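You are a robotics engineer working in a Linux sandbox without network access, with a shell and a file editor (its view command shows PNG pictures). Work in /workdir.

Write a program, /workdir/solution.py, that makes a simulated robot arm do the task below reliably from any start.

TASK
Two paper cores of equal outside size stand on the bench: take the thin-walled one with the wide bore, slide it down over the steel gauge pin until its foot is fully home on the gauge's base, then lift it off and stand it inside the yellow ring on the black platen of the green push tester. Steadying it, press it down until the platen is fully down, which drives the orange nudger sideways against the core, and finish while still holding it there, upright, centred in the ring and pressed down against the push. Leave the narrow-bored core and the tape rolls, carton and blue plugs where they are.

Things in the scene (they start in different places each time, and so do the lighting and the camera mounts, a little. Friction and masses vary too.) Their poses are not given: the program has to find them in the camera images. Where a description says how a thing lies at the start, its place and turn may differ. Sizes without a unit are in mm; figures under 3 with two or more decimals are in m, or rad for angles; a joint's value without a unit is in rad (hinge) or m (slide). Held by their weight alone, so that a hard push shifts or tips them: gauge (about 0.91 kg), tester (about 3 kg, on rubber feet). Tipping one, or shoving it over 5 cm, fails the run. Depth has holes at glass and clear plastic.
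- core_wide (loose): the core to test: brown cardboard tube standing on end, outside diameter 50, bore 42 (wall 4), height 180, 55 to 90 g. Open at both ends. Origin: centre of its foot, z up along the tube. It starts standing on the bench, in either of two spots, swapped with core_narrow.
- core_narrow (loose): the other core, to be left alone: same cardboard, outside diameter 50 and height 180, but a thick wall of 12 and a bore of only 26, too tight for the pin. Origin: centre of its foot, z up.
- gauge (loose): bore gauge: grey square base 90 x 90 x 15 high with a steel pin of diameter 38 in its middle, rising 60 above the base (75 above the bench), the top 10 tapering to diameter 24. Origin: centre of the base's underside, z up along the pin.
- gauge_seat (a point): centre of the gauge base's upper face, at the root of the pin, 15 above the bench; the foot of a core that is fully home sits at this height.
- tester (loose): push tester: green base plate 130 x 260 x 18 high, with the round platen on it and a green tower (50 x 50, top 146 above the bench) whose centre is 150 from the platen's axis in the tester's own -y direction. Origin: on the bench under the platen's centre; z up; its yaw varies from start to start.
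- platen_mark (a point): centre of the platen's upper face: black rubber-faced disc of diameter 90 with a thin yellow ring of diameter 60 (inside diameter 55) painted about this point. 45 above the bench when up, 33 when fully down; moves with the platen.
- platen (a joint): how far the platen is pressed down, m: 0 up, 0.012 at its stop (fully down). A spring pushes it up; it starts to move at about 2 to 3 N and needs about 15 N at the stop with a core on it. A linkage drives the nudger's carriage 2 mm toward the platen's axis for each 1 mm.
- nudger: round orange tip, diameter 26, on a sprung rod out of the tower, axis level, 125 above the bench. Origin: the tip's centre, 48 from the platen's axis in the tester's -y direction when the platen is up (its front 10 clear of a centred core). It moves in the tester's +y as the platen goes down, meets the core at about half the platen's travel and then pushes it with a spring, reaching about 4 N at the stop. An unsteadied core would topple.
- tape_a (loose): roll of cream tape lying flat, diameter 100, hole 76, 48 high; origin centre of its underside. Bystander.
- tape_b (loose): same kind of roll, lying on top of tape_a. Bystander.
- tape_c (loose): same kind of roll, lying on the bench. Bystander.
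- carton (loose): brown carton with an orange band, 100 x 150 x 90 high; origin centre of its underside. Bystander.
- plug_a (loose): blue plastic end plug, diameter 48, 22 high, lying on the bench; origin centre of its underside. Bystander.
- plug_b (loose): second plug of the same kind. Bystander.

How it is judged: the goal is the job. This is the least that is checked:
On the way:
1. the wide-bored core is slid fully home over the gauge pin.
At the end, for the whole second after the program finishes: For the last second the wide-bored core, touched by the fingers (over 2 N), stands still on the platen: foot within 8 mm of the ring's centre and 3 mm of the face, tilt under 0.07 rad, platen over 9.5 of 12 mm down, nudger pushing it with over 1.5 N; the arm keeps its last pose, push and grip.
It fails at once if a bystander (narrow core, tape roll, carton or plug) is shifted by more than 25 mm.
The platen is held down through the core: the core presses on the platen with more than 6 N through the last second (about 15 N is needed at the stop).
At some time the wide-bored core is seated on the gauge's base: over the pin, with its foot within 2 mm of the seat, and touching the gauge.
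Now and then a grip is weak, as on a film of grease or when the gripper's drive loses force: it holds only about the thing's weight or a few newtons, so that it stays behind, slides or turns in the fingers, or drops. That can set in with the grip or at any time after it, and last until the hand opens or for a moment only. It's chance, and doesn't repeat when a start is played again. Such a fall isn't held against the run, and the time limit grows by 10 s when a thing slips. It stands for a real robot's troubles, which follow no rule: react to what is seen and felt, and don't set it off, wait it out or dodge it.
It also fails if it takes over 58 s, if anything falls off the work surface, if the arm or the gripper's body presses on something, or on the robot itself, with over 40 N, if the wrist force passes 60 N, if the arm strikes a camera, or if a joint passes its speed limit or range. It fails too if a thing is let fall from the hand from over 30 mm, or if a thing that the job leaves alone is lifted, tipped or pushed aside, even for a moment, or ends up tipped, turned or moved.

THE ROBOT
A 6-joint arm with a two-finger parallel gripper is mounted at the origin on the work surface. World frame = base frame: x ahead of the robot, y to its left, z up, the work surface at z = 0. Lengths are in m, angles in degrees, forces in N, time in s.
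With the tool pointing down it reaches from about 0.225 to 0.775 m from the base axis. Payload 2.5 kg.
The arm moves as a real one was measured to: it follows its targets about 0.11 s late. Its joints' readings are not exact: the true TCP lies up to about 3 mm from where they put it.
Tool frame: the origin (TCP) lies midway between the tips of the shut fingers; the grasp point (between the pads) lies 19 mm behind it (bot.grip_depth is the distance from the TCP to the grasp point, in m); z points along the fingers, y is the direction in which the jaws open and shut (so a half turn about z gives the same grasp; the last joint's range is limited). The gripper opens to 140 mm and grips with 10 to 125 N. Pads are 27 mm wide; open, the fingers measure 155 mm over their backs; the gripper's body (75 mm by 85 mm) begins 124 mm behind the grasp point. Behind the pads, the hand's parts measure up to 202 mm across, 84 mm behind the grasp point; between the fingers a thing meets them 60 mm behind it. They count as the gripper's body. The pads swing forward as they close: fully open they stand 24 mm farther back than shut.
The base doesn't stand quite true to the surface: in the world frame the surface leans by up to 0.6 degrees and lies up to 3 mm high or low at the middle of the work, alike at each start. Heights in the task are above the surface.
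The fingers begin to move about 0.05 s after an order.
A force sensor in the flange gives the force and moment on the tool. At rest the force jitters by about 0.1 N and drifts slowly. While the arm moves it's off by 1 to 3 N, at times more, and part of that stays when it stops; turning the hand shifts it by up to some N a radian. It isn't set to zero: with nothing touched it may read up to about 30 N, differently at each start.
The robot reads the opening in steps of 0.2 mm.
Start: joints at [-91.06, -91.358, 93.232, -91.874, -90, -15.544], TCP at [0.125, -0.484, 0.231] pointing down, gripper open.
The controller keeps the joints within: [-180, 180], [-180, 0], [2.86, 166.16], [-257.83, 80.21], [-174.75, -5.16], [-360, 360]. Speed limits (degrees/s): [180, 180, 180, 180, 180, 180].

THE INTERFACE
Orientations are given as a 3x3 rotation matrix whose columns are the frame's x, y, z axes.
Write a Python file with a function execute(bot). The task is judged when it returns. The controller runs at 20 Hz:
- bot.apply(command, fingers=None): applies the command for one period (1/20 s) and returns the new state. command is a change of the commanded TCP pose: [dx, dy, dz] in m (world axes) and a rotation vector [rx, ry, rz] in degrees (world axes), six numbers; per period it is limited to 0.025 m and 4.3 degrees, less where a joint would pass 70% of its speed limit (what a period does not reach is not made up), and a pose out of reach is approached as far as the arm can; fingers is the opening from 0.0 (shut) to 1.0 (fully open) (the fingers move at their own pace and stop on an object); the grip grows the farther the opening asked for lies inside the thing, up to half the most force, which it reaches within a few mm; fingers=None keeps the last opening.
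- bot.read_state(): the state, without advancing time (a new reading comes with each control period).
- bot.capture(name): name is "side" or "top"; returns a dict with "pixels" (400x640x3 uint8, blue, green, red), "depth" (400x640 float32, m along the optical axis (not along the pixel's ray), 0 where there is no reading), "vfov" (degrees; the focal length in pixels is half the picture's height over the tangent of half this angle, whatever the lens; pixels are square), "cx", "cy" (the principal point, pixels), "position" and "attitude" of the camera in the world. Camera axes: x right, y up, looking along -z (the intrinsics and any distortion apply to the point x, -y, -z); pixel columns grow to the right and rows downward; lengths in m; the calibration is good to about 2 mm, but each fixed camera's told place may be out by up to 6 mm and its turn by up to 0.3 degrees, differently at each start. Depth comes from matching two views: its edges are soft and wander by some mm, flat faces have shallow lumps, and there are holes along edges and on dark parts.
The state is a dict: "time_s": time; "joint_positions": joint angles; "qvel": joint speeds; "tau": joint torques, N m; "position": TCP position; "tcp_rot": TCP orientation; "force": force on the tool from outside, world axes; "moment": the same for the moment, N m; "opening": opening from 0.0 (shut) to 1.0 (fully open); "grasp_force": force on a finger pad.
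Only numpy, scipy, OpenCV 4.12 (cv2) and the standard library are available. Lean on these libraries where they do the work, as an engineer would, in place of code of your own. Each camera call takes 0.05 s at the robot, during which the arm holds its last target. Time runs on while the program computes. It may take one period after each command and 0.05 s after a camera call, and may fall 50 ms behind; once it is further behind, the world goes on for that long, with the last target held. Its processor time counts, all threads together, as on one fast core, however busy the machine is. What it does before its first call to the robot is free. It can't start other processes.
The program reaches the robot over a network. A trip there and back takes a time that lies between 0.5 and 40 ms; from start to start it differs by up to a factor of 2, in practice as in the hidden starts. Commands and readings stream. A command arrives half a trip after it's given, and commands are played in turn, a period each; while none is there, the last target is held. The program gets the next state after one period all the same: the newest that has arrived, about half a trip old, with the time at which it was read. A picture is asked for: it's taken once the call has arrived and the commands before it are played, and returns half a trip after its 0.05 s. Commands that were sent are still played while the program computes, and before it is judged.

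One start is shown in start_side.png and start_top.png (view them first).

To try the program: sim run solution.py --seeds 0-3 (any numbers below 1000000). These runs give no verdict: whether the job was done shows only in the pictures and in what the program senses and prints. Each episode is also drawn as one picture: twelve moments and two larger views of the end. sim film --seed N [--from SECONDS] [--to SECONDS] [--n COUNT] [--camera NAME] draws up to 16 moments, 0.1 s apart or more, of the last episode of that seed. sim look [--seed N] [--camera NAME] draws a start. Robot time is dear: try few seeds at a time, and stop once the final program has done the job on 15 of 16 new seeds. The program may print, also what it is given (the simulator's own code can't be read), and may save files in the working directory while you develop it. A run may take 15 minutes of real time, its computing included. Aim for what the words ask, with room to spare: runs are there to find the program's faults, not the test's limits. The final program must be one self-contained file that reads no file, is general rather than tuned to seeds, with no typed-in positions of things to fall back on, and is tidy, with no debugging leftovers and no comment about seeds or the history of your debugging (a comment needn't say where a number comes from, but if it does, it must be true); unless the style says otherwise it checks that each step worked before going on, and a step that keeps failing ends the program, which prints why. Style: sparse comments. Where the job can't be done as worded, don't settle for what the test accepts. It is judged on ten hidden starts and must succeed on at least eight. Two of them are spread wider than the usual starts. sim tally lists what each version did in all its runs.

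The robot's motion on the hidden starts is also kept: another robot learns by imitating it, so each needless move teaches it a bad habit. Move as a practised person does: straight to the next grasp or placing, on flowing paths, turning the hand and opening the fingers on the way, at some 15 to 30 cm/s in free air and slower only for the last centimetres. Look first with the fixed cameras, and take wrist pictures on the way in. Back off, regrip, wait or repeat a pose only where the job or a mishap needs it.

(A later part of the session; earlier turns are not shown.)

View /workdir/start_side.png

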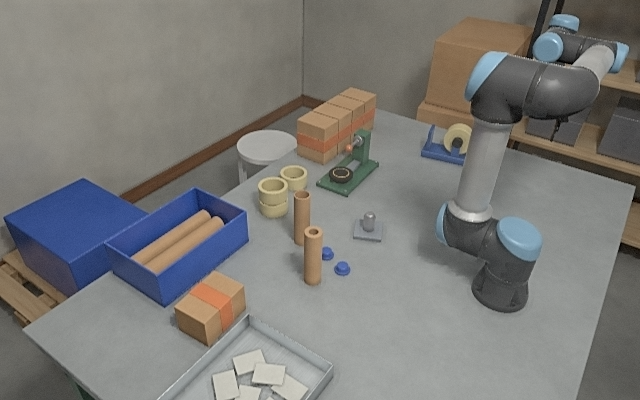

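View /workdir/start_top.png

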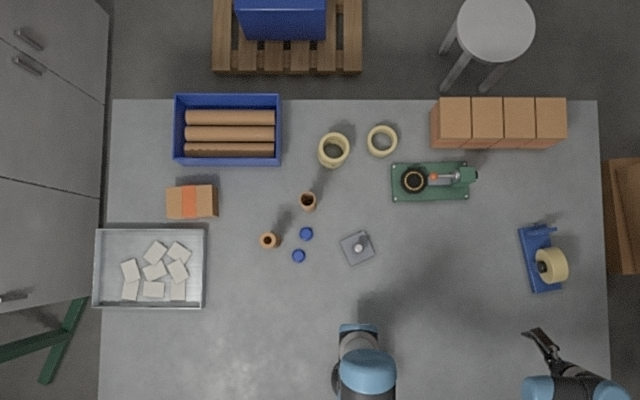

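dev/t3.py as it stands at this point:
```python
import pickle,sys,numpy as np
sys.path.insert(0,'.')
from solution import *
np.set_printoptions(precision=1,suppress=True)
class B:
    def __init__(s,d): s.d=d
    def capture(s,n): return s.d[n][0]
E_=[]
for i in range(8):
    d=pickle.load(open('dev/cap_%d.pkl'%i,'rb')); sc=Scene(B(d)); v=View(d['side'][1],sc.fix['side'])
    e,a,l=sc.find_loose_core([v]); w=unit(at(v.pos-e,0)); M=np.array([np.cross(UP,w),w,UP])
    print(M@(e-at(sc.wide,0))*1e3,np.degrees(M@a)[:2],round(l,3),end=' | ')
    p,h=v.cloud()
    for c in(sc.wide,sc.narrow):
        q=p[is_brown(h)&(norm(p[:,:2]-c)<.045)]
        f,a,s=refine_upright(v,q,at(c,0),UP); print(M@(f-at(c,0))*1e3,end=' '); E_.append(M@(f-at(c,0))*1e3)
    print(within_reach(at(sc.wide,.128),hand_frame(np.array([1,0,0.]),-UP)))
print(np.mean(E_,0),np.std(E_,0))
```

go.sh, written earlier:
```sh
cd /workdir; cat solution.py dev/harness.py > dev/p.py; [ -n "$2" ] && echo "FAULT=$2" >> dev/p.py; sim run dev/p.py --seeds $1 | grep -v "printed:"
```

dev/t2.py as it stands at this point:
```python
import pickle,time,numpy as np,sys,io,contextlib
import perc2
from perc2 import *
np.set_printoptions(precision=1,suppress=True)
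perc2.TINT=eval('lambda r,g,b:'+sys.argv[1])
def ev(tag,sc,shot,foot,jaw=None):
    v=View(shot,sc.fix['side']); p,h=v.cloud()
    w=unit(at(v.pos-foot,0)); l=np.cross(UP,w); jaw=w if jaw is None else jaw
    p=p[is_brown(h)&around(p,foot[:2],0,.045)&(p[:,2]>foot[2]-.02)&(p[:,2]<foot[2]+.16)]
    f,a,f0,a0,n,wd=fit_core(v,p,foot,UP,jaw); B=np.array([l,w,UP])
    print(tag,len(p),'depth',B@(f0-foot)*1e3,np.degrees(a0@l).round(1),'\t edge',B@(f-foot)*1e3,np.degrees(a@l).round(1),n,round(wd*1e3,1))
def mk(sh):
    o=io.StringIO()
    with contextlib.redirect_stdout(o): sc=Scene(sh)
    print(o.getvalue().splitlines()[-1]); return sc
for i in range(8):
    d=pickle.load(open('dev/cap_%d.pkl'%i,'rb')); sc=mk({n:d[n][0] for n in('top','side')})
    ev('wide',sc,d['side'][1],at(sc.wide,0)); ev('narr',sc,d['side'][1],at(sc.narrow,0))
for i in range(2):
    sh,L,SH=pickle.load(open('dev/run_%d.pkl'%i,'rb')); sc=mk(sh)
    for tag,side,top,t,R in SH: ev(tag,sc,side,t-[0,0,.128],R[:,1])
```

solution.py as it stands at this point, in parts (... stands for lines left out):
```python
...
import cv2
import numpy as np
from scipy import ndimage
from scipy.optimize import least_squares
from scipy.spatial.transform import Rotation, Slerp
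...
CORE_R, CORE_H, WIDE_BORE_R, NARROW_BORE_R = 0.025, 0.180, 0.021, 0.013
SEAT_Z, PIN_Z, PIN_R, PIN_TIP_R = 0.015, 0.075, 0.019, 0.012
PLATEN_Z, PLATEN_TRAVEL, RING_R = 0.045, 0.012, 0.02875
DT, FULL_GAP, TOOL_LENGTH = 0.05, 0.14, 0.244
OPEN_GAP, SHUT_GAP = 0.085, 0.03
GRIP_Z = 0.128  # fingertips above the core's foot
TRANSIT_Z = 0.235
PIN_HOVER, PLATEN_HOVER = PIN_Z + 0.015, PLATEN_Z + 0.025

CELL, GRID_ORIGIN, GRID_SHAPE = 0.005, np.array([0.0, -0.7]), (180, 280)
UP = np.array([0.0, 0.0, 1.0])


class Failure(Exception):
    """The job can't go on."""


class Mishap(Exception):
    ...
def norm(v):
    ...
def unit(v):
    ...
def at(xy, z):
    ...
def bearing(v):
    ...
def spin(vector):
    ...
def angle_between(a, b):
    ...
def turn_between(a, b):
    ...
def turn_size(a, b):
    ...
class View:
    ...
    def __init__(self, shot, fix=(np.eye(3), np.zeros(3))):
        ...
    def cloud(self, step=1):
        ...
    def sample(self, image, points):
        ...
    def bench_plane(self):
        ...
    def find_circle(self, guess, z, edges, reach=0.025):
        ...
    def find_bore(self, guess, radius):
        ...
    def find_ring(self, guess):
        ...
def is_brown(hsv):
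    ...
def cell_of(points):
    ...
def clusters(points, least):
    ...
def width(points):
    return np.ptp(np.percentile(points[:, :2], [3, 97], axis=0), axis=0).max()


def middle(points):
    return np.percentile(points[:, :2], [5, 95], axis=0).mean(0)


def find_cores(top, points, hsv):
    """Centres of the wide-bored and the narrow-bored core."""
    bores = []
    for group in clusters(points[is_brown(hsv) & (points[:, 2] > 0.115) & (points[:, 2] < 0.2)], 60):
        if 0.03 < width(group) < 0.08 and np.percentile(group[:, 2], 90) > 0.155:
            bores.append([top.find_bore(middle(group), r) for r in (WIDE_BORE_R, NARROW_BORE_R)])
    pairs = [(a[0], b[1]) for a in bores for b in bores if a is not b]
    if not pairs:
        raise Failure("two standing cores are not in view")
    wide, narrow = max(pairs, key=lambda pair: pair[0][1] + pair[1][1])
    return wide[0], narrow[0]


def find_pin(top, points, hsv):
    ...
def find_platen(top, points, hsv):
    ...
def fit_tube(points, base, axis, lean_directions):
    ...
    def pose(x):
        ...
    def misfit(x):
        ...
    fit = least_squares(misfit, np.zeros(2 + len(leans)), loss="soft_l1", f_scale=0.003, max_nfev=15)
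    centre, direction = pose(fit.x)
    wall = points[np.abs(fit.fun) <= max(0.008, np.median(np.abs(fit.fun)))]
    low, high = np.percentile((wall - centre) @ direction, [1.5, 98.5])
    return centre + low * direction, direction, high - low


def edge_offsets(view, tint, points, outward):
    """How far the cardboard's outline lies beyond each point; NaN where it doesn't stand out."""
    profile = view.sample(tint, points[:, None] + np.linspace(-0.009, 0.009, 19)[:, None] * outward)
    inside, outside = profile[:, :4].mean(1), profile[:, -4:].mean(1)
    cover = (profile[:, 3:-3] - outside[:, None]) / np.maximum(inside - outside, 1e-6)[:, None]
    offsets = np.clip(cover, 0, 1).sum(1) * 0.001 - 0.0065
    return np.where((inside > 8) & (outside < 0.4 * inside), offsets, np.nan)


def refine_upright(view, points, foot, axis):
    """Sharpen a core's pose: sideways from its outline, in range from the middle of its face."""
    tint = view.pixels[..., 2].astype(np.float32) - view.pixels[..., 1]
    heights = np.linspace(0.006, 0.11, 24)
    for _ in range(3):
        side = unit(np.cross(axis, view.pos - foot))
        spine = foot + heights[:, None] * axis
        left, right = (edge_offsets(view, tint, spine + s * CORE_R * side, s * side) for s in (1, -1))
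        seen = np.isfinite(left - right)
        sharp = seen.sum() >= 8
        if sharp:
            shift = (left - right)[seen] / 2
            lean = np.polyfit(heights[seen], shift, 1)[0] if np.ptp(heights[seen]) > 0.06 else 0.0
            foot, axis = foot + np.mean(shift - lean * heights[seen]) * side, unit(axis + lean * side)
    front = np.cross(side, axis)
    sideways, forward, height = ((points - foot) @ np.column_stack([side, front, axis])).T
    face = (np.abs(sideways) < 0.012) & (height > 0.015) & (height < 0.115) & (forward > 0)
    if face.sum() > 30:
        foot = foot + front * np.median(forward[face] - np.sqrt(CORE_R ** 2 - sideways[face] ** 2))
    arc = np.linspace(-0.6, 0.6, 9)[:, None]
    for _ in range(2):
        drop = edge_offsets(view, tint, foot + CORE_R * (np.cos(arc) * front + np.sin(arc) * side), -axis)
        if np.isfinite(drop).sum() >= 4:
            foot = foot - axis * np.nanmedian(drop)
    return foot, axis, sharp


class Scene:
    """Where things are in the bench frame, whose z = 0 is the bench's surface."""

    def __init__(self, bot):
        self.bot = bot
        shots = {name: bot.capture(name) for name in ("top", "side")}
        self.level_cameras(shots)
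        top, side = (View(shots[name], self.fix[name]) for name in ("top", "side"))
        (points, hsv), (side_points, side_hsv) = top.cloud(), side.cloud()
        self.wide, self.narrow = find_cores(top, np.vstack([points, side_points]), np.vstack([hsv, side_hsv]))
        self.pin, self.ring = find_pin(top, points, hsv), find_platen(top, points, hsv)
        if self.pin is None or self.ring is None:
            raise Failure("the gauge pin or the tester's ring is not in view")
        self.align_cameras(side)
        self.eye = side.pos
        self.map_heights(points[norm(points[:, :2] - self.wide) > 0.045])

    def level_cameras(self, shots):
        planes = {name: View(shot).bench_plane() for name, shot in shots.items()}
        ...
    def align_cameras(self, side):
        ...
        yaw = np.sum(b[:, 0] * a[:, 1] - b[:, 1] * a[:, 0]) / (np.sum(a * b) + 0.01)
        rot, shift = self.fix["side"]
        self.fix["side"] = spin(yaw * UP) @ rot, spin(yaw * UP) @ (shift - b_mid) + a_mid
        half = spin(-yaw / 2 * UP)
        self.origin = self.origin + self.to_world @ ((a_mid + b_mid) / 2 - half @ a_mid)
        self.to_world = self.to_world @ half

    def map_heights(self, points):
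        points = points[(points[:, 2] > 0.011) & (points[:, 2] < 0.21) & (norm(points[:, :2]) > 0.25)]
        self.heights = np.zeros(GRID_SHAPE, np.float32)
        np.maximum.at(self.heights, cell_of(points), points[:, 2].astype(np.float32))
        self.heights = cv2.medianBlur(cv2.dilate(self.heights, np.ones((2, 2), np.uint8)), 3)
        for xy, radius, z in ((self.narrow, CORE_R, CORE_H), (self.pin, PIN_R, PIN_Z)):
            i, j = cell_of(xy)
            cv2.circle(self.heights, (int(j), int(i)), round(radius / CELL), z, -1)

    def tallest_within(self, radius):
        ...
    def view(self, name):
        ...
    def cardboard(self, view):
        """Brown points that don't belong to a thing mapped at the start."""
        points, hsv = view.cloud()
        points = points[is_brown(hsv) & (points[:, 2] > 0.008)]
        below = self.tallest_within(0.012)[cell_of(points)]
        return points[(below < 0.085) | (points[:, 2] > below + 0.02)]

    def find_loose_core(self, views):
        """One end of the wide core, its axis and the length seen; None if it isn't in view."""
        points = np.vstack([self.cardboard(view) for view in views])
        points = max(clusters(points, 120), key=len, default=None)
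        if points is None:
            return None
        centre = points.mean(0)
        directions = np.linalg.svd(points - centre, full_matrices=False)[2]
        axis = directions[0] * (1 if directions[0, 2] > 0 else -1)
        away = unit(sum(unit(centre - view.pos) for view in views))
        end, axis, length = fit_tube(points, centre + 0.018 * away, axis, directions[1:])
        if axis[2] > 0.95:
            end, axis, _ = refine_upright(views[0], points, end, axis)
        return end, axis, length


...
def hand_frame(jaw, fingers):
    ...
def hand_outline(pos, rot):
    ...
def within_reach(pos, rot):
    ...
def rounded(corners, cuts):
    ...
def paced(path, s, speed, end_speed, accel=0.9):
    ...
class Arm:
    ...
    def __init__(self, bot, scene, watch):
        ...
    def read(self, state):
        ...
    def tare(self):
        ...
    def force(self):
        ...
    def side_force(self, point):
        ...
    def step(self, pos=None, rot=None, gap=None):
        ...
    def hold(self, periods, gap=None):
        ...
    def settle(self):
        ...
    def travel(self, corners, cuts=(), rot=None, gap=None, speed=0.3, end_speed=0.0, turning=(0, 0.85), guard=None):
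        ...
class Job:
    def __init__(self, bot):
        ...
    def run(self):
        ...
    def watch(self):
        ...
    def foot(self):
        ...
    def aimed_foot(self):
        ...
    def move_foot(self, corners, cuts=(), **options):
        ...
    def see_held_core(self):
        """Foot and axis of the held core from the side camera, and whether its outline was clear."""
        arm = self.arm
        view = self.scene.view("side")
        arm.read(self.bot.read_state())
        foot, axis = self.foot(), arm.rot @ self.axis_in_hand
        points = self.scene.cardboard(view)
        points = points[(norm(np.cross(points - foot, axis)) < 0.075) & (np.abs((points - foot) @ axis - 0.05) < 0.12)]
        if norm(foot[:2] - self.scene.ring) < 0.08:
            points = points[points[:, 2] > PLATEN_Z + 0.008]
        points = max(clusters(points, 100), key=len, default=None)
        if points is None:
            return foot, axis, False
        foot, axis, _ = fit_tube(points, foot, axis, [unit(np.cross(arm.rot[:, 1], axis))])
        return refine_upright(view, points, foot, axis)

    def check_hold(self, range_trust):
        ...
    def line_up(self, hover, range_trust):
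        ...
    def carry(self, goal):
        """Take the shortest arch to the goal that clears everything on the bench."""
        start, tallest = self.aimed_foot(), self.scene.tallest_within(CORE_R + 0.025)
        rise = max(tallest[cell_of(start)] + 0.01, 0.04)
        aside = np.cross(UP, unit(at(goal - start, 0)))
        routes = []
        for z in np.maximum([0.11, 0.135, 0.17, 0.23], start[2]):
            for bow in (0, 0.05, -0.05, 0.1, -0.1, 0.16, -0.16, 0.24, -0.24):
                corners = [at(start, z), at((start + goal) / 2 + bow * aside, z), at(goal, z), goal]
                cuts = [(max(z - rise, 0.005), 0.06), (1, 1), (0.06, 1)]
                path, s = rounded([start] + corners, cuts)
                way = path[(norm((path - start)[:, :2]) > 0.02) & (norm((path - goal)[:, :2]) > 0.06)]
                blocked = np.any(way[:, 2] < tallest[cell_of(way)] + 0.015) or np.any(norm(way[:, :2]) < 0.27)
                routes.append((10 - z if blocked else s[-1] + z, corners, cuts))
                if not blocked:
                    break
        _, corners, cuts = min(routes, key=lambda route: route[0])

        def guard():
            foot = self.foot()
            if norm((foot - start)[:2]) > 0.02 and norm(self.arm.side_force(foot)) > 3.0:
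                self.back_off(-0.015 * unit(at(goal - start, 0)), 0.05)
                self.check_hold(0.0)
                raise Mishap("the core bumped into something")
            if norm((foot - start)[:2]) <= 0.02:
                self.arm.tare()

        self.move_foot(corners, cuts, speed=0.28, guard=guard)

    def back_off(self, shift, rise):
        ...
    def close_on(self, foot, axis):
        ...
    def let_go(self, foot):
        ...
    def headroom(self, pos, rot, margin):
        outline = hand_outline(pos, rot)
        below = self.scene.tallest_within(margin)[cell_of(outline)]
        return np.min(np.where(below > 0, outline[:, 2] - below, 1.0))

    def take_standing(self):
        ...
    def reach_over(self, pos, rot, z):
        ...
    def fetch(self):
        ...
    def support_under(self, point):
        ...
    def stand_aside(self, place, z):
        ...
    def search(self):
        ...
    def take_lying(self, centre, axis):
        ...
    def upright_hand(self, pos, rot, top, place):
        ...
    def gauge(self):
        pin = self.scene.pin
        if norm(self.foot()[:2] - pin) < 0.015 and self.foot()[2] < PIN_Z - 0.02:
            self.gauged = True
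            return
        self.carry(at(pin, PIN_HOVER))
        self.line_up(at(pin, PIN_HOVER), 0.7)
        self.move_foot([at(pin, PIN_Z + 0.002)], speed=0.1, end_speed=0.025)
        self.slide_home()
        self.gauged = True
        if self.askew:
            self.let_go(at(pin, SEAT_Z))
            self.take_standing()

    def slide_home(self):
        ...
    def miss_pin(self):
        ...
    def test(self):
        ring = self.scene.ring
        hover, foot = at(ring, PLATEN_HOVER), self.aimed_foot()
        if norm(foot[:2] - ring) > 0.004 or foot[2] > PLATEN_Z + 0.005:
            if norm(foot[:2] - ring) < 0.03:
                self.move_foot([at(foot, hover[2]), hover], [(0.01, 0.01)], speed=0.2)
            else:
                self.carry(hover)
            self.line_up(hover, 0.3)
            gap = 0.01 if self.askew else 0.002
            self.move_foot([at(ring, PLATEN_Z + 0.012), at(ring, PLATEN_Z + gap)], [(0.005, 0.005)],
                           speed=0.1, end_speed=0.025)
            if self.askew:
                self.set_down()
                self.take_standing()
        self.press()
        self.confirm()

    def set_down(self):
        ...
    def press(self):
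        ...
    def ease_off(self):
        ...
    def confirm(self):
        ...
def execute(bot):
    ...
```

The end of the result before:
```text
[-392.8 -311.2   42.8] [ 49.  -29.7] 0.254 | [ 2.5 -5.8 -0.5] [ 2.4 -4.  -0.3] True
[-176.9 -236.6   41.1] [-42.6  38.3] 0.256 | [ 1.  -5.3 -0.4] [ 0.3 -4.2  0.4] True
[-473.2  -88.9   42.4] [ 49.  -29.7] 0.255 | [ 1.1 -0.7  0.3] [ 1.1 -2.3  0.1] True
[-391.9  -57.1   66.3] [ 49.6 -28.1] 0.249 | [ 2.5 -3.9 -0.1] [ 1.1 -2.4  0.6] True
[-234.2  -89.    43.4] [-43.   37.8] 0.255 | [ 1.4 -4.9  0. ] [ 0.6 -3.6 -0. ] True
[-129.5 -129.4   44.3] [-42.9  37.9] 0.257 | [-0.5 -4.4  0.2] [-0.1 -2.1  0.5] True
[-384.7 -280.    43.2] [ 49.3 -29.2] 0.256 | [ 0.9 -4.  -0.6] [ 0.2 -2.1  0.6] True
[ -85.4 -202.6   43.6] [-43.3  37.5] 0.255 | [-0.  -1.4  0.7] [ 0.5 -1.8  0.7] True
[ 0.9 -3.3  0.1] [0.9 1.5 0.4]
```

```bash
cd /workdir; cat > dev/t4.py <<'E'
import pickle,sys,numpy as np
sys.path.insert(0,'.')
from solution import *
np.set_printoptions(precision=1,suppress=True,linewidth=200)
class B:
    def __init__(s,d): s.d=d
    def capture(s,n): return s.d[n][0]
prof=[]
for i in range(8):
    d=pickle.load(open('dev/cap_%d.pkl'%i,'rb')); sc=Scene(B(d)); v=View(d['side'][1],sc.fix['side'])
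    p,h=v.cloud(); tint=v.pixels[...,2].astype('f4')-v.pixels[...,1]
    for c in(sc.wide,sc.narrow):
        w=unit(at(v.pos[:2]-c,0)); M=np.array([np.cross(UP,w),w,UP])
        q=p[is_brown(h)&(norm(p[:,:2]-c)<.045)]
        print([ (M@(refine_upright(v,q,at(c,z)+z*M[0],UP)[0]-at(c,0))*1e3) for z in(-.004,.004)],(M[:2,:2]@(v.find_bore(c,.021 if c is sc.wide else .013)[0]-c)*1e3))
        pts=at(c,0)+.025*w+np.linspace(.02,-.02,21)[:,None]*UP
        prof.append([v.sample(tint,pts[None])[0],v.sample(v.pixels[...,2].astype('f4'),pts[None])[0]])
    print('   ring',M[:2,:2]@(v.find_ring(sc.ring)[0]-sc.ring)*1e3)
print(np.mean(prof,0))
E
python3 dev/t4.py
```

```text
[array([-1.1, -6.3, -3.1]), array([ 0. , -6.3,  1.7])] [-0.8 -1.3]
[array([ 0.1, -4.5, -2.6]), array([ 1.8, -4.4,  2.2])] [0.9 1.6]
   ring [-0.1  0.1]
[array([-4. , -6.2, -3.2]), array([ 4. , -5.6,  4. ])] [ 0.6 -0.1]
[array([-1.3, -4.2, -2.3]), array([-0. , -4.3,  4. ])] [-0.4 -0.5]
   ring [-0.1  0.7]
[array([-4. , -1.1, -2.2]), array([ 1.2, -1.3,  2.9])] [-0.4  0.2]
[array([-0.6, -2.5, -2.2]), array([ 0.8, -2.6,  2.6])] [-0.4  1. ]
   ring [ 0.6 -1. ]
[array([ 0.1, -4.3, -2.4]), array([ 1.5, -4.5,  2.1])] [0.4 0.1]
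[array([-0.6, -2.8, -1.5]), array([ 0.4, -2.6,  2.9])] [-0.7  1.1]
   ring [ 0.3 -0.9]
[array([-0.5, -5. , -4. ]), array([ 1.4, -5.1,  4. ])] [0.4 0.7]
[array([-1.1, -3.4, -2. ]), array([ 0.4, -3.8,  2.5])] [-0.3 -0.2]
   ring [-0.1 -0.6]
[array([-1.6, -4.2, -2.4]), array([-0.3, -4.4,  2. ])] [-0.4 -0.3]
[array([-1.2, -2.1, -1.8]), array([ 0.1, -2. ,  2.9])] [0.1 0.8]
   ring [ 0.1 -0.8]
[array([-1.4, -4. , -2.7]), array([-0.6, -4. ,  2.1])] [ 0.  -0.7]
[array([-1.3, -2.1, -2.1]), array([ 0.7, -1.8,  3.2])] [-0.5  0.8]
   ring [0.4 0. ]
[array([-0.7, -1.2, -4. ]), array([ 0.5, -1.5,  2.5])] [-0.   0.4]
[array([-0.4, -1.8, -4. ]), array([ 0.4, -1.9,  3. ])] [-0.5  0.5]
   ring [ 0.4 -0.7]
[[ 23.2  22.9  22.2  21.2  19.9  18.4  16.4  14.4  12.    9.8   7.4   5.5   3.9   2.7   1.6   0.9   0.4   0.2   0.1   0.1  -0. ]
 [137.6 135.1 131.3 127.7 123.2 118.7 111.4 105.8 109.3 120.2 132.2 140.4 145.4 146.4 147.2 148.4 150.  151.7 152.8 153.1 153.2]]
```

```bash
cd /workdir; python3 - <<'E'
s=open('solution.py').read()
a=s.index('def edge_offsets'); b=s.index('class Scene')
s=s[:a]+'''def fit_outline(view, foot, axis):
    """Shift and lean an upright core sideways onto its two outline edges; also says if they stand out."""
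    res, slack = 0.0005, 16
    radius = round(CORE_R / res)
    side = unit(np.cross(axis, view.pos - foot))
    heights = np.linspace(0.005, 0.115, 30)[:, None, None]
    across = np.arange(-radius - slack, radius + slack + 1)[:, None] * res
    leans = np.linspace(-0.07, 0.07, 29)
    scores = []
    for lean in leans:
        strip = view.sample(view.pixels, foot + heights * axis + (across + lean * (heights - 0.06)) * side)
        profile = np.sqrt(strip.astype(np.float32)).reshape(3, 10, -1, 3).mean(1)
        edge = norm(ndimage.gaussian_filter1d(profile, 1.5, axis=1, order=1)).mean(0)
        scores.append(edge[:2 * slack + 1] + edge[-2 * slack - 1:])
    scores = np.array(scores)
    i, j = ndimage.center_of_mass(np.maximum(scores - 0.95 * scores.max(), 0) + 1e-12)
    lean = np.interp(i, np.arange(len(leans)), leans)
    sharp = scores.max() > 0.1 and abs(j - slack) < slack - 2
    if not sharp:
        return foot, axis, False
    return foot + ((j - slack) * res - 0.06 * lean) * side, unit(axis + lean * side), True


def range_error(view, points, foot, axis):
    """Direction to the camera, and how much nearer than expected the middle of a core's face lies."""
    side = unit(np.cross(axis, view.pos - foot))
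    front = np.cross(side, axis)
    sideways, forward, height = ((points - foot) @ np.column_stack([side, front, axis])).T
    face = (np.abs(sideways) < 0.012) & (height > 0.015) & (height < 0.115) & (np.abs(forward - CORE_R) < 0.02)
    if face.sum() < 60:
        return front, None
    return front, np.median(forward[face] - np.sqrt(CORE_R ** 2 - sideways[face] ** 2))


def colour_ends(view, point, axis):
    """How far along the axis from a point on its face the cardboard's colour stops, going down."""
    heights = np.linspace(0.04, -0.025, 66)
    colour = view.sample(view.pixels, (point + heights[:, None] * axis)[None])[0].astype(float)
    tint = ndimage.uniform_filter1d(colour[:, 2] - colour[:, 1], 5)
    faded = tint < 0.4 * np.median(tint[:20])
    return heights[faded.argmax()] if faded.any() and not faded[0] else 0.0


'''+s[b:]
s=s.replace('''        self.map_heights(points[norm(points[:, :2] - self.wide) > 0.045])
''','''        self.map_bench(points, hsv)
''').replace('''        self.align_cameras(side)
        self.eye = side.pos
''','''        self.align_cameras(side)
        side = View(shots["side"], self.fix["side"])
        self.eye, (side_points, _) = side.pos, side.cloud()
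        errors = [range_error(side, side_points, at(xy, 0), UP)[1] for xy in (self.wide, self.narrow)]
        self.range_bias = np.mean([error for error in errors if error is not None] or [0.0])
''')
a=s.index('    def map_heights'); b=s.index('    def find_loose_core')
s=s[:a]+'''    def map_bench(self, points, hsv):
        """Height maps of everything but the wide core, and of the brown things among them."""
        keep = ((points[:, 2] > 0.011) & (points[:, 2] < 0.21) & (norm(points[:, :2]) > 0.25)
                & (norm(points[:, :2] - self.wide) > 0.045))
        self.heights = height_map(points[keep], [(self.narrow, CORE_R, CORE_H), (self.pin, PIN_R, PIN_Z)])
        keep &= is_brown(hsv) & (norm(points[:, :2] - self.ring) > 0.036)
        self.brown_heights = grown(height_map(points[keep], [(self.narrow, CORE_R, CORE_H)]), 0.01)

    def view(self, name):
        return View(self.bot.capture(name), self.fix[name])

    def cardboard(self, view):
        """Brown points that don't belong to a thing mapped at the start."""
        points, hsv = view.cloud()
        points = points[is_brown(hsv) & (points[:, 0] < 0.8)]
        below = self.brown_heights[cell_of(points)]
        return points[points[:, 2] > np.where(below > 0, below + 0.02, 0.008)]

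    def refine_upright(self, view, points, foot, axis):
        """Sharpen an upright core's pose in the side view; also says if its outline was clear."""
        foot, axis, sharp = fit_outline(view, foot, axis)
        front, error = range_error(view, points, foot, axis)
        if error is not None:
            foot = foot + (error - self.range_bias) * front
        return foot + colour_ends(view, foot + CORE_R * front, axis) * axis, axis, sharp and error is not None

'''+s[b:]
s=s.replace('''def find_cores(''','''def height_map(points, posts):
    heights = np.zeros(GRID_SHAPE, np.float32)
    np.maximum.at(heights, cell_of(points), points[:, 2].astype(np.float32))
    heights = cv2.medianBlur(cv2.dilate(heights, np.ones((2, 2), np.uint8)), 3)
    for xy, radius, z in posts:
        i, j = cell_of(xy)
        cv2.circle(heights, (int(j), int(i)), round(radius / CELL), z, -1)
    return heights


def grown(heights, radius):
    size = 2 * round(radius / CELL) + 1
    return cv2.dilate(heights, cv2.getStructuringElement(cv2.MORPH_ELLIPSE, (size, size)))


def find_cores(''')
s=s.replace('= refine_upright(','= self.refine_upright(').replace('return refine_upright(','return self.scene.refine_upright(')
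s=s.replace('self.scene.tallest_within(','grown(self.scene.heights, ')
open('solution.py','w').write(s)
E
cat > dev/t3.py <<'E'
import pickle,sys,numpy as np
sys.path.insert(0,'.')
from solution import *
np.set_printoptions(precision=1,suppress=True,linewidth=200)
class B:
    def __init__(s,d): s.d=d
    def capture(s,n): return s.d[n]
E_=[]
for i in range(8):
    d=pickle.load(open('dev/cap_%d.pkl'%i,'rb')); sc=Scene(B({n:d[n][0] for n in('top','side')})); v=View(d['side'][1],sc.fix['side'])
    e,a,l=sc.find_loose_core([v]); w=unit(at(v.pos-e,0)); M=np.array([np.cross(UP,w),w,UP])
    print(M@(e-at(sc.wide,0))*1e3,np.degrees(M@a)[:2],round(l,3),end=' | ')
    p,h=v.cloud()
    for c in(sc.wide,sc.narrow):
        q=p[is_brown(h)&(norm(p[:,:2]-c)<.045)]
        f,a,s=sc.refine_upright(v,q,at(c,.004)+.003*M[0],UP); print(M@(f-at(c,0))*1e3,np.degrees(M[0]@a).round(1),s,end=' '); E_.append(M@(f-at(c,0))*1e3)
    print()
print(np.mean(E_,0),np.std(E_,0))
for i in range(2):
    sh,L,SH=pickle.load(open('dev/run_%d.pkl'%i,'rb')); sc=Scene(B(sh))
    for tag,side,top,t,R in SH:
        v=View(side,sc.fix['side']); foot=t-[0,0,.128]; p=sc.cardboard(v); p=p[(norm(p[:,:2]-foot[:2])<.06)]
        if tag in('ring','end'): p=p[p[:,2]>.053]
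        f,a,_=fit_tube(p,foot,UP,[R[:,0]]); f,a,s=sc.refine_upright(v,p,f,a); w=unit(at(v.pos-f,0)); M=np.array([np.cross(UP,w),w,UP])
        print(tag,M@(f-foot)*1e3,np.degrees(M[0]@a).round(1),s)
E
python3 dev/t3.py
```

```text
[-0.1 -1.3  2.9] [-0.1  0.4] 0.164 | [-0.5 -0.8  3. ] 0.4 True [1.7 0.9 2. ] 0.1 True 
[-0.  -2.5 -0.3] [-0.1  1.1] 0.164 | [-0.1 -0.9  1. ] -0.2 True [3.8 0.1 3. ] 0.2 True 
[1.2 0.6 0.5] [-1.1 -0.6] 0.165 | [1.2 0.2 0. ] -1.1 True [-2.5 -1.  -1. ] 1.0 True 
[ 0.6 -2.6  2. ] [-0.2  0.9] 0.164 | [ 1.1 -1.4  3. ] -0.6 True [0.4 0.6 5. ] -0.7 True 
[-1.7 -1.9 13.4] [1. 1.] 0.162 | [-3.6 -1.   4. ] 2.3 True [-2.1  1.   3. ] 0.8 True 
[-1.  -1.6  2.5] [0.1 0.1] 0.163 | [-1.  -1.6  3. ] 0.2 True [-0.3  0.8  4. ] 0.2 True 
[ 0.2 -1.3  1. ] [-0.5  0.8] 0.164 | [ 0.3 -0.2  2. ] -0.5 True [-0.1  1.8  4. ] 0.1 True 
[-0.4  0.4  3.3] [-0.2 -0.4] 0.162 | [-0.4  0.1  3. ] -0.1 True [-0.2 -0.4  2. ] 0.4 True 
[-0.1 -0.1  2.6] [1.7 0.9 1.5]
grasp [-0.4  0.6  4. ] -0.1 True
pin [ 2.3  0.2 -4. ] -0.2 True
seat [2.2 2.5 0.4] 0.0 True
ring [ 0.8  5.2 -3.9] 0.2 True
end [1.1 5.7 0. ] -0.1 True
grasp [-1.1  3.3  2.6] -0.5 True
pin [-1.9  5.9  1. ] -0.3 True
seat [-2.9  5.1  2.7] 0.6 True
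ring [-0.2  7.9 -2.3] -0.9 True
end [0.8 7.6 2.2] -1.7 True
```

```bash
cd /workdir; cat > dev/t5.py <<'E'
import pickle,sys,numpy as np
sys.path.insert(0,'.')
from solution import *
class B:
    def __init__(s,d): s.d=d
    def capture(s,n): return s.d[n]
def rect(v,c,z):
    w=unit(at(v.pos[:2]-c,0)); l=np.cross(UP,w); a,b=np.mgrid[-.06:.06:480j,-.06:.06:480j]
    im=v.sample(v.pixels,at(c,z)+a[...,None]*w+b[...,None]*l)
    for t in np.arange(0,6.28,.3): cv2.circle(im,(int(240+100*np.cos(t)),int(240+100*np.sin(t))),1,(255,255,0),-1)
    return im
rows=[]
for i in range(2):
    sh,L,SH=pickle.load(open('dev/run_%d.pkl'%i,'rb')); sc=Scene(B(sh)); V=lambda s:View(s,sc.fix['side'])
    rows.append(np.hstack([rect(V(sh['side']),sc.wide,0),rect(V(SH[2][1]),sc.pin,.015),rect(V(SH[4][1]),sc.ring,.033),rect(V(sh['side']),sc.ring,.045)]))
    print(SH[2][3][:2]-sc.pin,sc.range_bias)
cv2.imwrite('dev/side.png',np.vstack(rows))
E
python3 dev/t5.py
```

View /workdir/dev/side.png

```text
[0.00104073 0.00060227] -0.00505037132970932
[-0.00011571 -0.0020873 ] -0.005218628486451453
```

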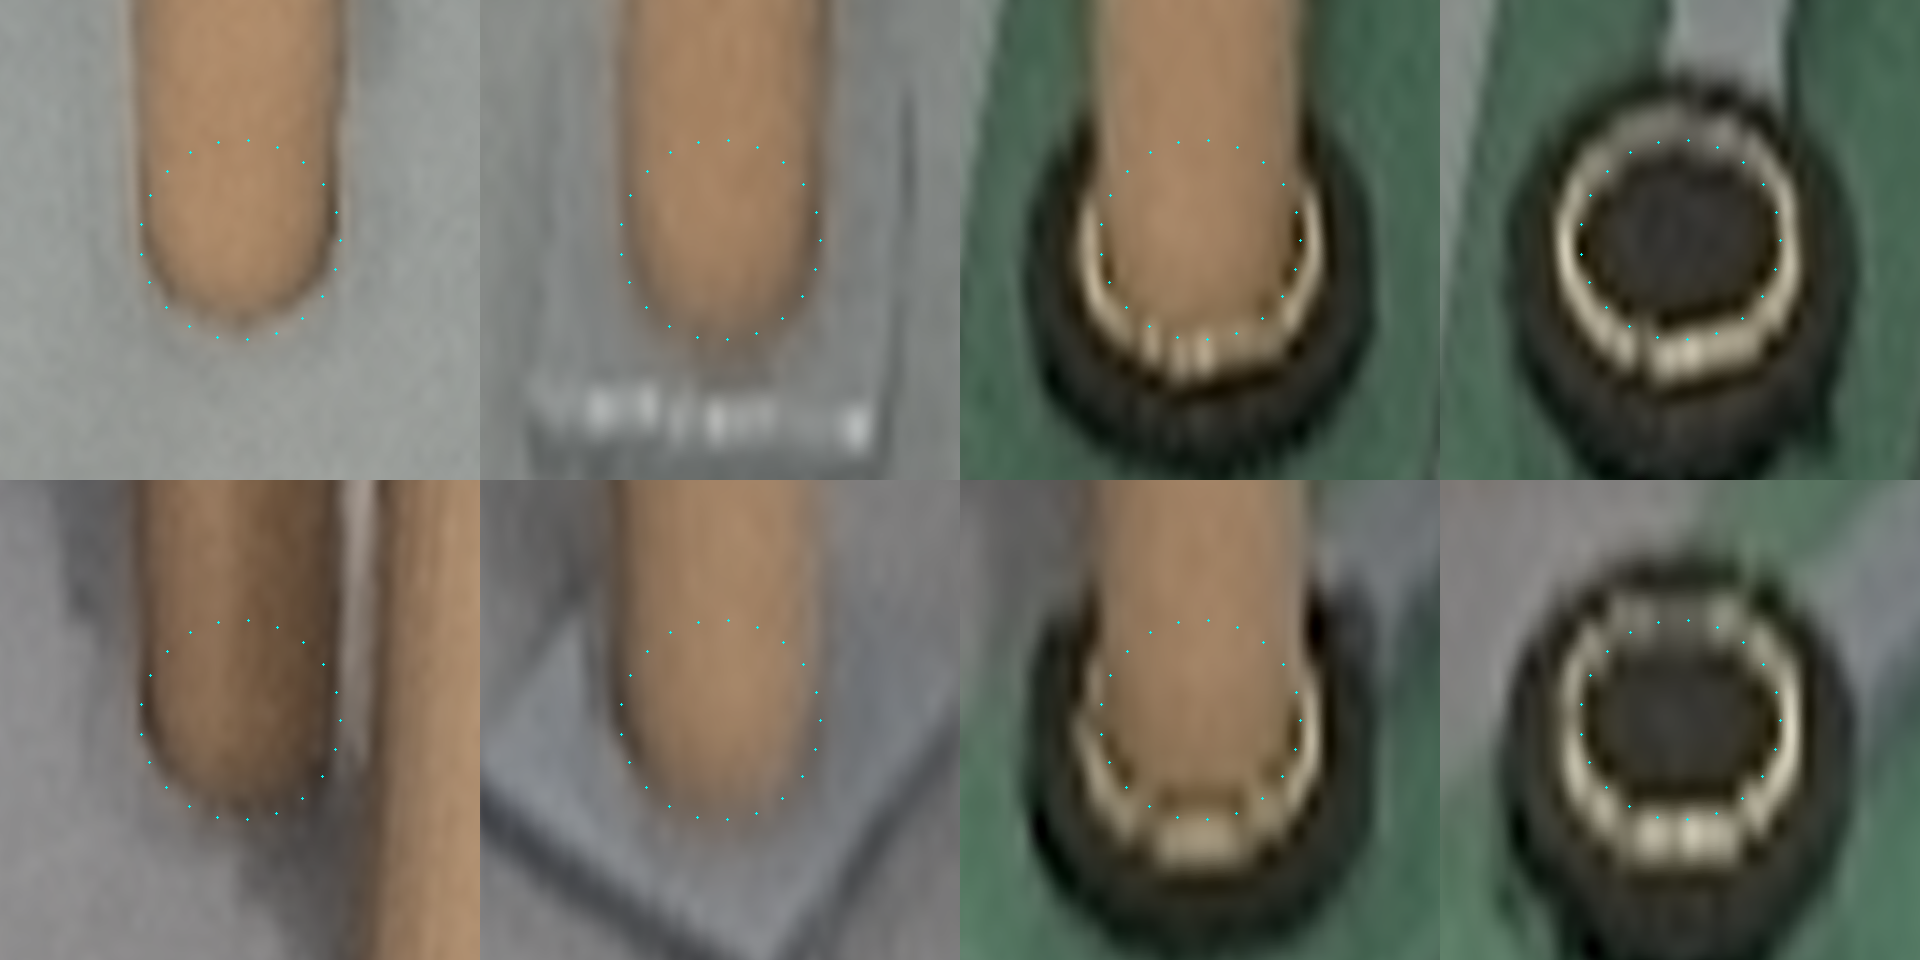

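```bash
cd /workdir; python3 - <<'E'
s=open('solution.py').read()
a=s.index('def fit_outline'); b=s.index('class Scene')
s=s[:a]+'''def edge_offsets(view, tint, points, outward):
    """How far the cardboard's outline lies beyond each point; NaN where it doesn't stand out."""
    profile = view.sample(tint, points[:, None] + np.linspace(-0.014, 0.014, 29)[:, None] * outward)
    inside, outside = profile[:, :4].mean(1), profile[:, -4:].mean(1)
    cover = (profile[:, 4:-4] - outside[:, None]) / np.maximum(inside - outside, 1e-6)[:, None]
    offsets = np.clip(cover, 0, 1).sum(1) * 0.001 - 0.0105
    return np.where((inside > 8) & (outside < 0.35 * inside), offsets, np.nan)


def refine_upright(view, points, foot, axis):
    """Sharpen an upright core's pose in the side view; also says if its outline was clear."""
    tint = view.pixels[..., 2].astype(np.float32) - view.pixels[..., 1]
    heights = np.linspace(0.01, 0.11, 24)
    for _ in range(4):
        side = unit(np.cross(axis, view.pos - foot))
        spine = foot + heights[:, None] * axis
        left, right = (edge_offsets(view, tint, spine + s * CORE_R * side, s * side) for s in (1, -1))
        seen = np.isfinite(left - right)
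        sharp = seen.sum() >= 14
        if seen.sum() >= 6:
            shift = (left - right)[seen] / 2
            lean = np.polyfit(heights[seen], shift, 1)[0] if sharp else 0.0
            foot, axis = foot + np.mean(shift - lean * heights[seen]) * side, unit(axis + lean * side)

    front = np.cross(side, axis)
    sideways, forward, height = ((points - foot) @ np.column_stack([side, front, axis])).T
    face = (np.abs(sideways) < 0.012) & (height > 0.015) & (height < 0.115) & (forward > 0)
    if face.sum() > 30:
        foot = foot + front * (np.median(forward[face] - np.sqrt(CORE_R ** 2 - sideways[face] ** 2)) + RANGE_BLUR)

    heights = np.linspace(0.04, -0.025, 66)
    profile = ndimage.uniform_filter1d(view.sample(tint, (foot + CORE_R * front + heights[:, None] * axis)[None])[0], 5)
    faded = profile < 0.4 * np.median(profile[:20])
    if faded.any() and not faded[0]:
        foot = foot + heights[faded.argmax()] * axis
    return foot, axis, sharp


'''+s[b:]
a=s.index('        side = View(shots["side"], self.fix["side"])\n'); b=s.index('        self.map_bench(points')
s=s[:a]+'        self.eye = side.pos\n'+s[b:]
a=s.index('    def refine_upright(self'); b=s.index('    def find_loose_core')
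s=s[:a]+s[b:]
s=s.replace('self.refine_upright(','refine_upright(').replace('self.scene.refine_upright(','refine_upright(')
s=s.replace('UP = np.array','RANGE_BLUR = 0.0015  # soft depth edges make a core seem this much farther away\nUP = np.array')
s=s.replace('PIN_HOVER), 0.7','PIN_HOVER), 0.6').replace('hover, 0.3','hover, 0.25')
open('solution.py','w').write(s)
E
sed -i 's/sc.refine_upright/refine_upright/' dev/t3.py; python3 dev/t3.py; bash dev/go.sh 2-5
```

```text
[-0.3 -5.4 -2.1] [-0.1  0.4] 0.164 | [-0.7 -4.8 -1. ] 0.2 True [ 0.8 -3.2 -1. ] -0.1 True 
[-0.1 -5.5 -3.2] [0.1 1.1] 0.164 | [ 3. -4. -3.] 0.0 False [-0.9 -2.8 -1. ] 1.8 True 
[-0.5  1.1  0.5] [ 0.7 -0.6] 0.165 | [0.9 0.3 0. ] 0.0 False [ 0.1 -1.1 -2. ] -0.6 True 
[ 1.1 -4.2  1. ] [-0.2  0.9] 0.164 | [ 1. -3.  1.] -0.2 True [-0.2 -1.1  3. ] -0.0 True 
[ 0.3 -4.7 13.5] [-0.1  1. ] 0.162 | [ 0.3 -3.6  4. ] -0.0 True [-0.4 -2.2  0. ] 0.2 True 
[-1.2 -3.   1.6] [-0.4  0.1] 0.163 | [-1.  -2.8  1. ] -0.5 True [-0.4 -0.6  3. ] 0.2 True 
[-1.1 -3.4 -1. ] [0.1 0.8] 0.164 | [-1.1 -2.4  0. ] 0.1 True [ 0.2 -0.4  2. ] -0.1 True 
[0.  0.3 3.3] [-0.4 -0.4] 0.162 | [-0.  0.  3.] -0.4 True [-0.3 -0.6  2. ] -0.0 True 
[ 0.1 -2.   0.7] [1.  1.5 2. ]
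grasp [-0.4 -3.   0. ] -0.4 True
pin [ 1.7 -3.3 -6. ] -0.0 True
seat [ 2.3 -0.9 -2.6] -0.5 True
ring [ 2.3  1.7 -6.9] -0.6 True
end [ 2.6  2.  23. ] -1.2 True
grasp [-2.1 -0.4 -1.4] 0.4 False
pin [-1.9  2.2 -2. ] -0.0 True
seat [-2.2  1.4 -0.3] 0.3 True
ring [-1.3  3.8 -5.3] 0.4 False
end [-1.9  3.7 25.2] 0.9 False
seed 2: ran (13.6 s, 0.09 s of it while the program computed)
  peaks (forces smoothed over 0.04 s; joint_speed as a share of its limit): {'wrist_N': 23.85, 'joint_speed': 0.27}
      scene [[0.518, 0.183], [0.47, 0.327], [0.575, 0.004], [0.537, -0.245]]
      3.9 close_on 
      5.3 see_held_core err(side,range,z) [-1.3 -0.4 -3.2] tilt 1.0 True
      7.5 slide_home foot-in-hand [ -0.5  -1.6 128.4] F [-1.2  1.7  7.3] footz 15.0
      9.2 see_held_core err(side,range,z) [-1.9 -4.3 -3.2] tilt 1.8 True
      11.1 press foot-in-hand [  1.   -0.4 128.4] F [-4.1  5.8 23.9] footz 33.4
      11.1 see_held_core err(side,range,z) [-0.1 -2.4 21.4] tilt 1.5 True vs ring [-0.8 -2.7 21.9]
    DONE
      last second Fz 23.6..24.1 grip 64
      log 2 weak-grip samples 0
seed 3: stopped at 58.00 s: out of time (58.0 s, 0.07 s of it while the program computed)
  peaks (forces smoothed over 0.04 s; joint_speed as a share of its limit): {'wrist_N': 24.72, 'joint_speed': 0.34}
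      scene [[0.587, 0.22], [0.475, 0.247], [0.443, 0.021], [0.596, -0.277]]
      4.1 close_on 
      5.7 see_held_core err(side,range,z) [-1.9 -1.2 -4. ] tilt 0.2 True
      8.0 slide_home foot-in-hand [  0.5  -0.2 127.5] F [-0.8  0.8  5.8] footz 15.0
      10.0 see_held_core err(side,range,z) [-4.3 -1.7 -1.9] tilt 8.6 True
    the core has moved in the fingers
      10.7 see_held_core err(side,range,z) [ 6.2 -0.8  0. ] tilt 9.2 False
    the core has moved in the fingers
      11.4 see_held_core err(side,range,z) [-6.5 -1.8 -1.8] tilt 9.6 True
    the core has moved in the fingers
      15.2 close_on 
      16.9 press foot-in-hand [ -0.  -0. 128.] F [-3.4  6.3 23.3] footz 32.5
      16.9 see_held_core err(side,range,z) [ 5.7  0.7 22.1] tilt 4.3 True vs ring [ 4.6  0.4 21.6]
      18.3 see_held_core err(side,range,z) [ 3.5  0.4 -3.7] tilt 5.1 True
    18.4 s: the core is not upright in the ring
      18.7 see_held_core err(side,range,z) [ 2.8 -2.2 -0.9] tilt 0.7 True
      22.1 close_on 
      23.4 press foot-in-hand [  0.  -0. 128.] F [-3.9  5.8 23.9] footz 32.6
      23.4 see_held_core err(side,range,z) [-2.   2.  23.8] tilt 3.5 True vs ring [-2.8  1.6 23.4]
      24.9 see_held_core err(side,range,z) [-5.8  0.1 -5.3] tilt 8.4 True
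    25.0 s: the core is not upright in the ring
      25.4 see_held_core err(side,range,z) [ 5.1 -0.7  0.8] tilt 7.6 False
    the core has moved in the fingers
      26.1 see_held_core err(side,range,z) [ 2.2 -0.   1.5] tilt 1.5 False
      28.3 close_on 
      29.7 press foot-in-hand [  0.   0. 128.] F [-3.4  6.3 24.5] footz 32.6
      29.7 see_held_core err(side,range,z) [-1.7  0.6 22.8] tilt 4.1 True vs ring [-2.6  0.3 22.4]
      31.2 see_held_core err(side,range,z) [-5.  -1.1 -5.4] tilt 8.2 True
    31.3 s: the core is not upright in the ring
      31.7 see_held_core err(side,range,z) [ 4.8 -0.4  1.8] tilt 7.3 False
    the core has moved in the fingers
      32.4 see_held_core err(side,range,z) [-4.8  0.5 -0.6] tilt 8.3 True
    the core has moved in the fingers
      33.0 see_held_core err(side,range,z) [6.  0.1 0.9] tilt 9.4 False
    the core has moved in the fingers
      35.7 close_on 
      37.0 press foot-in-hand [-0.00e+00  1.00e-01  1.28e+02] F [-3.9  5.8 23.1] footz 32.6
      37.0 see_held_core err(side,range,z) [-3.3 -1.3 22.6] tilt 4.3 True vs ring [-4.1 -1.6 22.2]
      38.5 see_held_core err(side,range,z) [-6.7 -1.2 -6.2] tilt 8.4 True
    38.6 s: the core is not upright in the ring
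      39.1 see_held_core err(side,range,z) [5.8 0.1 2.5] tilt 9.2 False
    the core has moved in the fingers
      39.8 see_held_core err(side,range,z) [-6.  -0.4 -1.2] tilt 10.0 True
    the core has moved in the fingers
      40.5 see_held_core err(side,range,z) [ 6.9 -0.6  1.2] tilt 10.0 False
    the core has moved in the fingers
      43.2 close_on 
      44.4 press foot-in-hand [ -0.    0.7 128. ] F [-4.9  6.5 22.8] footz 32.5
      44.4 see_held_core err(side,range,z) [-4.7  1.8 22.5] tilt 4.6 True vs ring [-5.5  1.6 22. ]
      45.9 see_held_core err(side,range,z) [-7.8 -0.4 -7.2] tilt 8.2 True
    45.9 s: the core is not upright in the ring
      46.4 see_held_core err(side,range,z) [5.5 1.7 3.7] tilt 8.6 False
    the core has moved in the fingers
      47.1 see_held_core err(side,range,z) [-5.3 -2.5 -1.3] tilt 9.5 True
    the core has moved in the fingers
      47.8 see_held_core err(side,range,z) [6.4 0.3 1.2] tilt 9.7 False
    the core has moved in the fingers
      50.5 close_on 
      51.8 press foot-in-hand [-0.00e+00  1.00e-01  1.28e+02] F [-5.5  5.5 23.2] footz 32.5
      51.8 see_held_core err(side,range,z) [-3.6  1.8 21.9] tilt 4.3 True vs ring [-4.3  1.6 21.3]
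      53.3 see_held_core err(side,range,z) [-5.9  1.9 -4.3] tilt 7.5 True
    53.4 s: the core is not upright in the ring
      53.8 see_held_core err(side,range,z) [ 4.8 -0.4  0.8] tilt 7.4 False
    the core has moved in the fingers
      54.4 see_held_core err(side,range,z) [-4.8 -0.4  0.1] tilt 8.7 True
    the core has moved in the fingers
      55.1 see_held_core err(side,range,z) [ 6.7 -1.5  0.2] tilt 10.1 False
    the core has moved in the fingers
      57.8 close_on 
      log 5 weak-grip samples 7
seed 4: ran (44.43 s, 0.09 s of it while the program computed)
  peaks (forces smoothed over 0.04 s; joint_speed as a share of its limit): {'wrist_N': 26.89, 'joint_speed': 0.26}
      scene [[0.642, 0.271], [0.477, 0.293], [0.569, 0.101], [0.523, -0.119]]
      4.3 close_on 
      5.8 see_held_core err(side,range,z) [-3.5 -0.5 -1.3] tilt 1.1 True
      8.1 slide_home foot-in-hand [  1.1  -1.8 128.1] F [-0.8  0.7  7. ] footz 15.0
      9.8 see_held_core err(side,range,z) [-1.8 -1.1 -2.3] tilt 1.2 True
      11.6 press foot-in-hand [  2.4  -1.3 128.1] F [-5.   4.8 26.2] footz 33.1
      11.6 see_held_core err(side,range,z) [-2.  -0.1 21.4] tilt 4.8 True vs ring [-2.7 -0.5 21.6]
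      13.0 see_held_core err(side,range,z) [-2.6  1.8 -3.4] tilt 5.0 True
    13.1 s: the core is not upright in the ring
      13.4 see_held_core err(side,range,z) [ 2.3  0.3 -1.7] tilt 4.2 True
    the core has moved in the fingers
      13.9 see_held_core err(side,range,z) [ 0.8 -0.7 -0.1] tilt 0.7 True
      16.0 close_on 
      17.3 press foot-in-hand [  0.   -4.5 128. ] F [-6.7  5.7 26.4] footz 32.6
      17.3 see_held_core err(side,range,z) [-1.4 -0.8 22.4] tilt 4.1 True vs ring [-2.1 -1.1 22. ]
      18.7 see_held_core err(side,range,z) [-2.  -0.7 -3.3] tilt 4.4 True
    18.8 s: the core is not upright in the ring
      19.1 see_held_core err(side,range,z) [ 1.3 -0.4 -1. ] tilt 3.3 True
    the core has moved in the fingers
      19.6 see_held_core err(side,range,z) [ 1. -0.  1.] tilt 0.5 True
      21.7 close_on 
    22.4 s: the fingers slid down the core on the platen
      23.5 close_on 
      24.8 press foot-in-hand [  0.   -4.5 128. ] F [-5.4  4.8 25.8] footz 32.6
      24.8 see_held_core err(side,range,z) [-1.  -0.6 21.9] tilt 3.9 True vs ring [-2.4 -1.1 21.5]
      26.2 see_held_core err(side,range,z) [-1.  -1.1 -2.3] tilt 2.6 True
    26.3 s: the core is not upright in the ring
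      26.6 see_held_core err(side,range,z) [ 0.7 -0.1 -0.7] tilt 1.8 True
      28.6 close_on 
      29.9 press foot-in-hand [  0.   0. 128.] F [-4.9  3.3 26. ] footz 32.5
      29.9 see_held_core err(side,range,z) [-0.5  2.  23.9] tilt 4.1 True vs ring [-1.3  1.5 23.4]
      31.4 see_held_core err(side,range,z) [-3.3 -0.1 -4.4] tilt 7.0 True
    31.5 s: the core is not upright in the ring
      31.9 see_held_core err(side,range,z) [ 3.7  0.1 -0.1] tilt 6.3 True
    the core has moved in the fingers
      32.4 see_held_core err(side,range,z) [0.2 0.3 1.8] tilt 1.1 True
      34.7 close_on 
      36.0 press foot-in-hand [  0.   -2.2 128. ] F [-5.4  3.9 25.6] footz 32.8
      36.0 see_held_core err(side,range,z) [-2.  -0.5 23.5] tilt 4.6 True vs ring [-2.8 -0.9 23.3]
      37.5 see_held_core err(side,range,z) [-2.3  1.1 -2.7] tilt 4.0 True
    37.5 s: the core is not upright in the ring
      37.8 see_held_core err(side,range,z) [ 1.4 -2.2 -2.3] tilt 2.8 True
    the core has moved in the fingers
      38.3 see_held_core err(side,range,z) [1.5 1.5 1.3] tilt 1.0 True
      40.5 close_on 
      41.7 press foot-in-hand [  0.   -2.3 128. ] F [-6.3  4.7 25.4] footz 32.6
      41.7 see_held_core err(side,range,z) [-2.6  2.5 21.9] tilt 4.2 True vs ring [-3.4  2.1 21.5]
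      43.0 see_held_core err(side,range,z) [-1.1  0.1 -4.5] tilt 0.9 True
    43.1 s: the core is not upright in the ring
    STOPPED too many mishaps
      log 4 weak-grip samples 12
seed 5: ran (13.3 s, 0.07 s of it while the program computed)
  peaks (forces smoothed over 0.04 s; joint_speed as a share of its limit): {'wrist_N': 25.81, 'joint_speed': 0.25}
      scene [[0.611, 0.166], [0.448, 0.349], [0.714, 0.047], [0.565, -0.098]]
      4.0 close_on 
      5.3 see_held_core err(side,range,z) [ 1.9 -0.3 -8. ] tilt 1.2 False
      7.2 slide_home foot-in-hand [ -1.2  -3.  133. ] F [-2.8  0.4 12.7] footz 15.0
      8.8 see_held_core err(side,range,z) [-2.7 -0.6 -2.6] tilt 1.9 True
      10.8 press foot-in-hand [  1.   -2.7 133. ] F [-5.1  5.5 26. ] footz 33.2
      10.8 see_held_core err(side,range,z) [-0.1  0.3 21.3] tilt 3.1 True vs ring [-1.1 -0.1 21.5]
    DONE
      last second Fz 25.8..26.4 grip 64
      log 3 weak-grip samples 2
seed 2 drawn, picture: /workdir/pics/film_14_2.png
seed 3 drawn, picture: /workdir/pics/film_14_3.png
seed 4 drawn, picture: /workdir/pics/film_14_4.png
seed 5 drawn, picture: /workdir/pics/film_14_5.png
4 run
```

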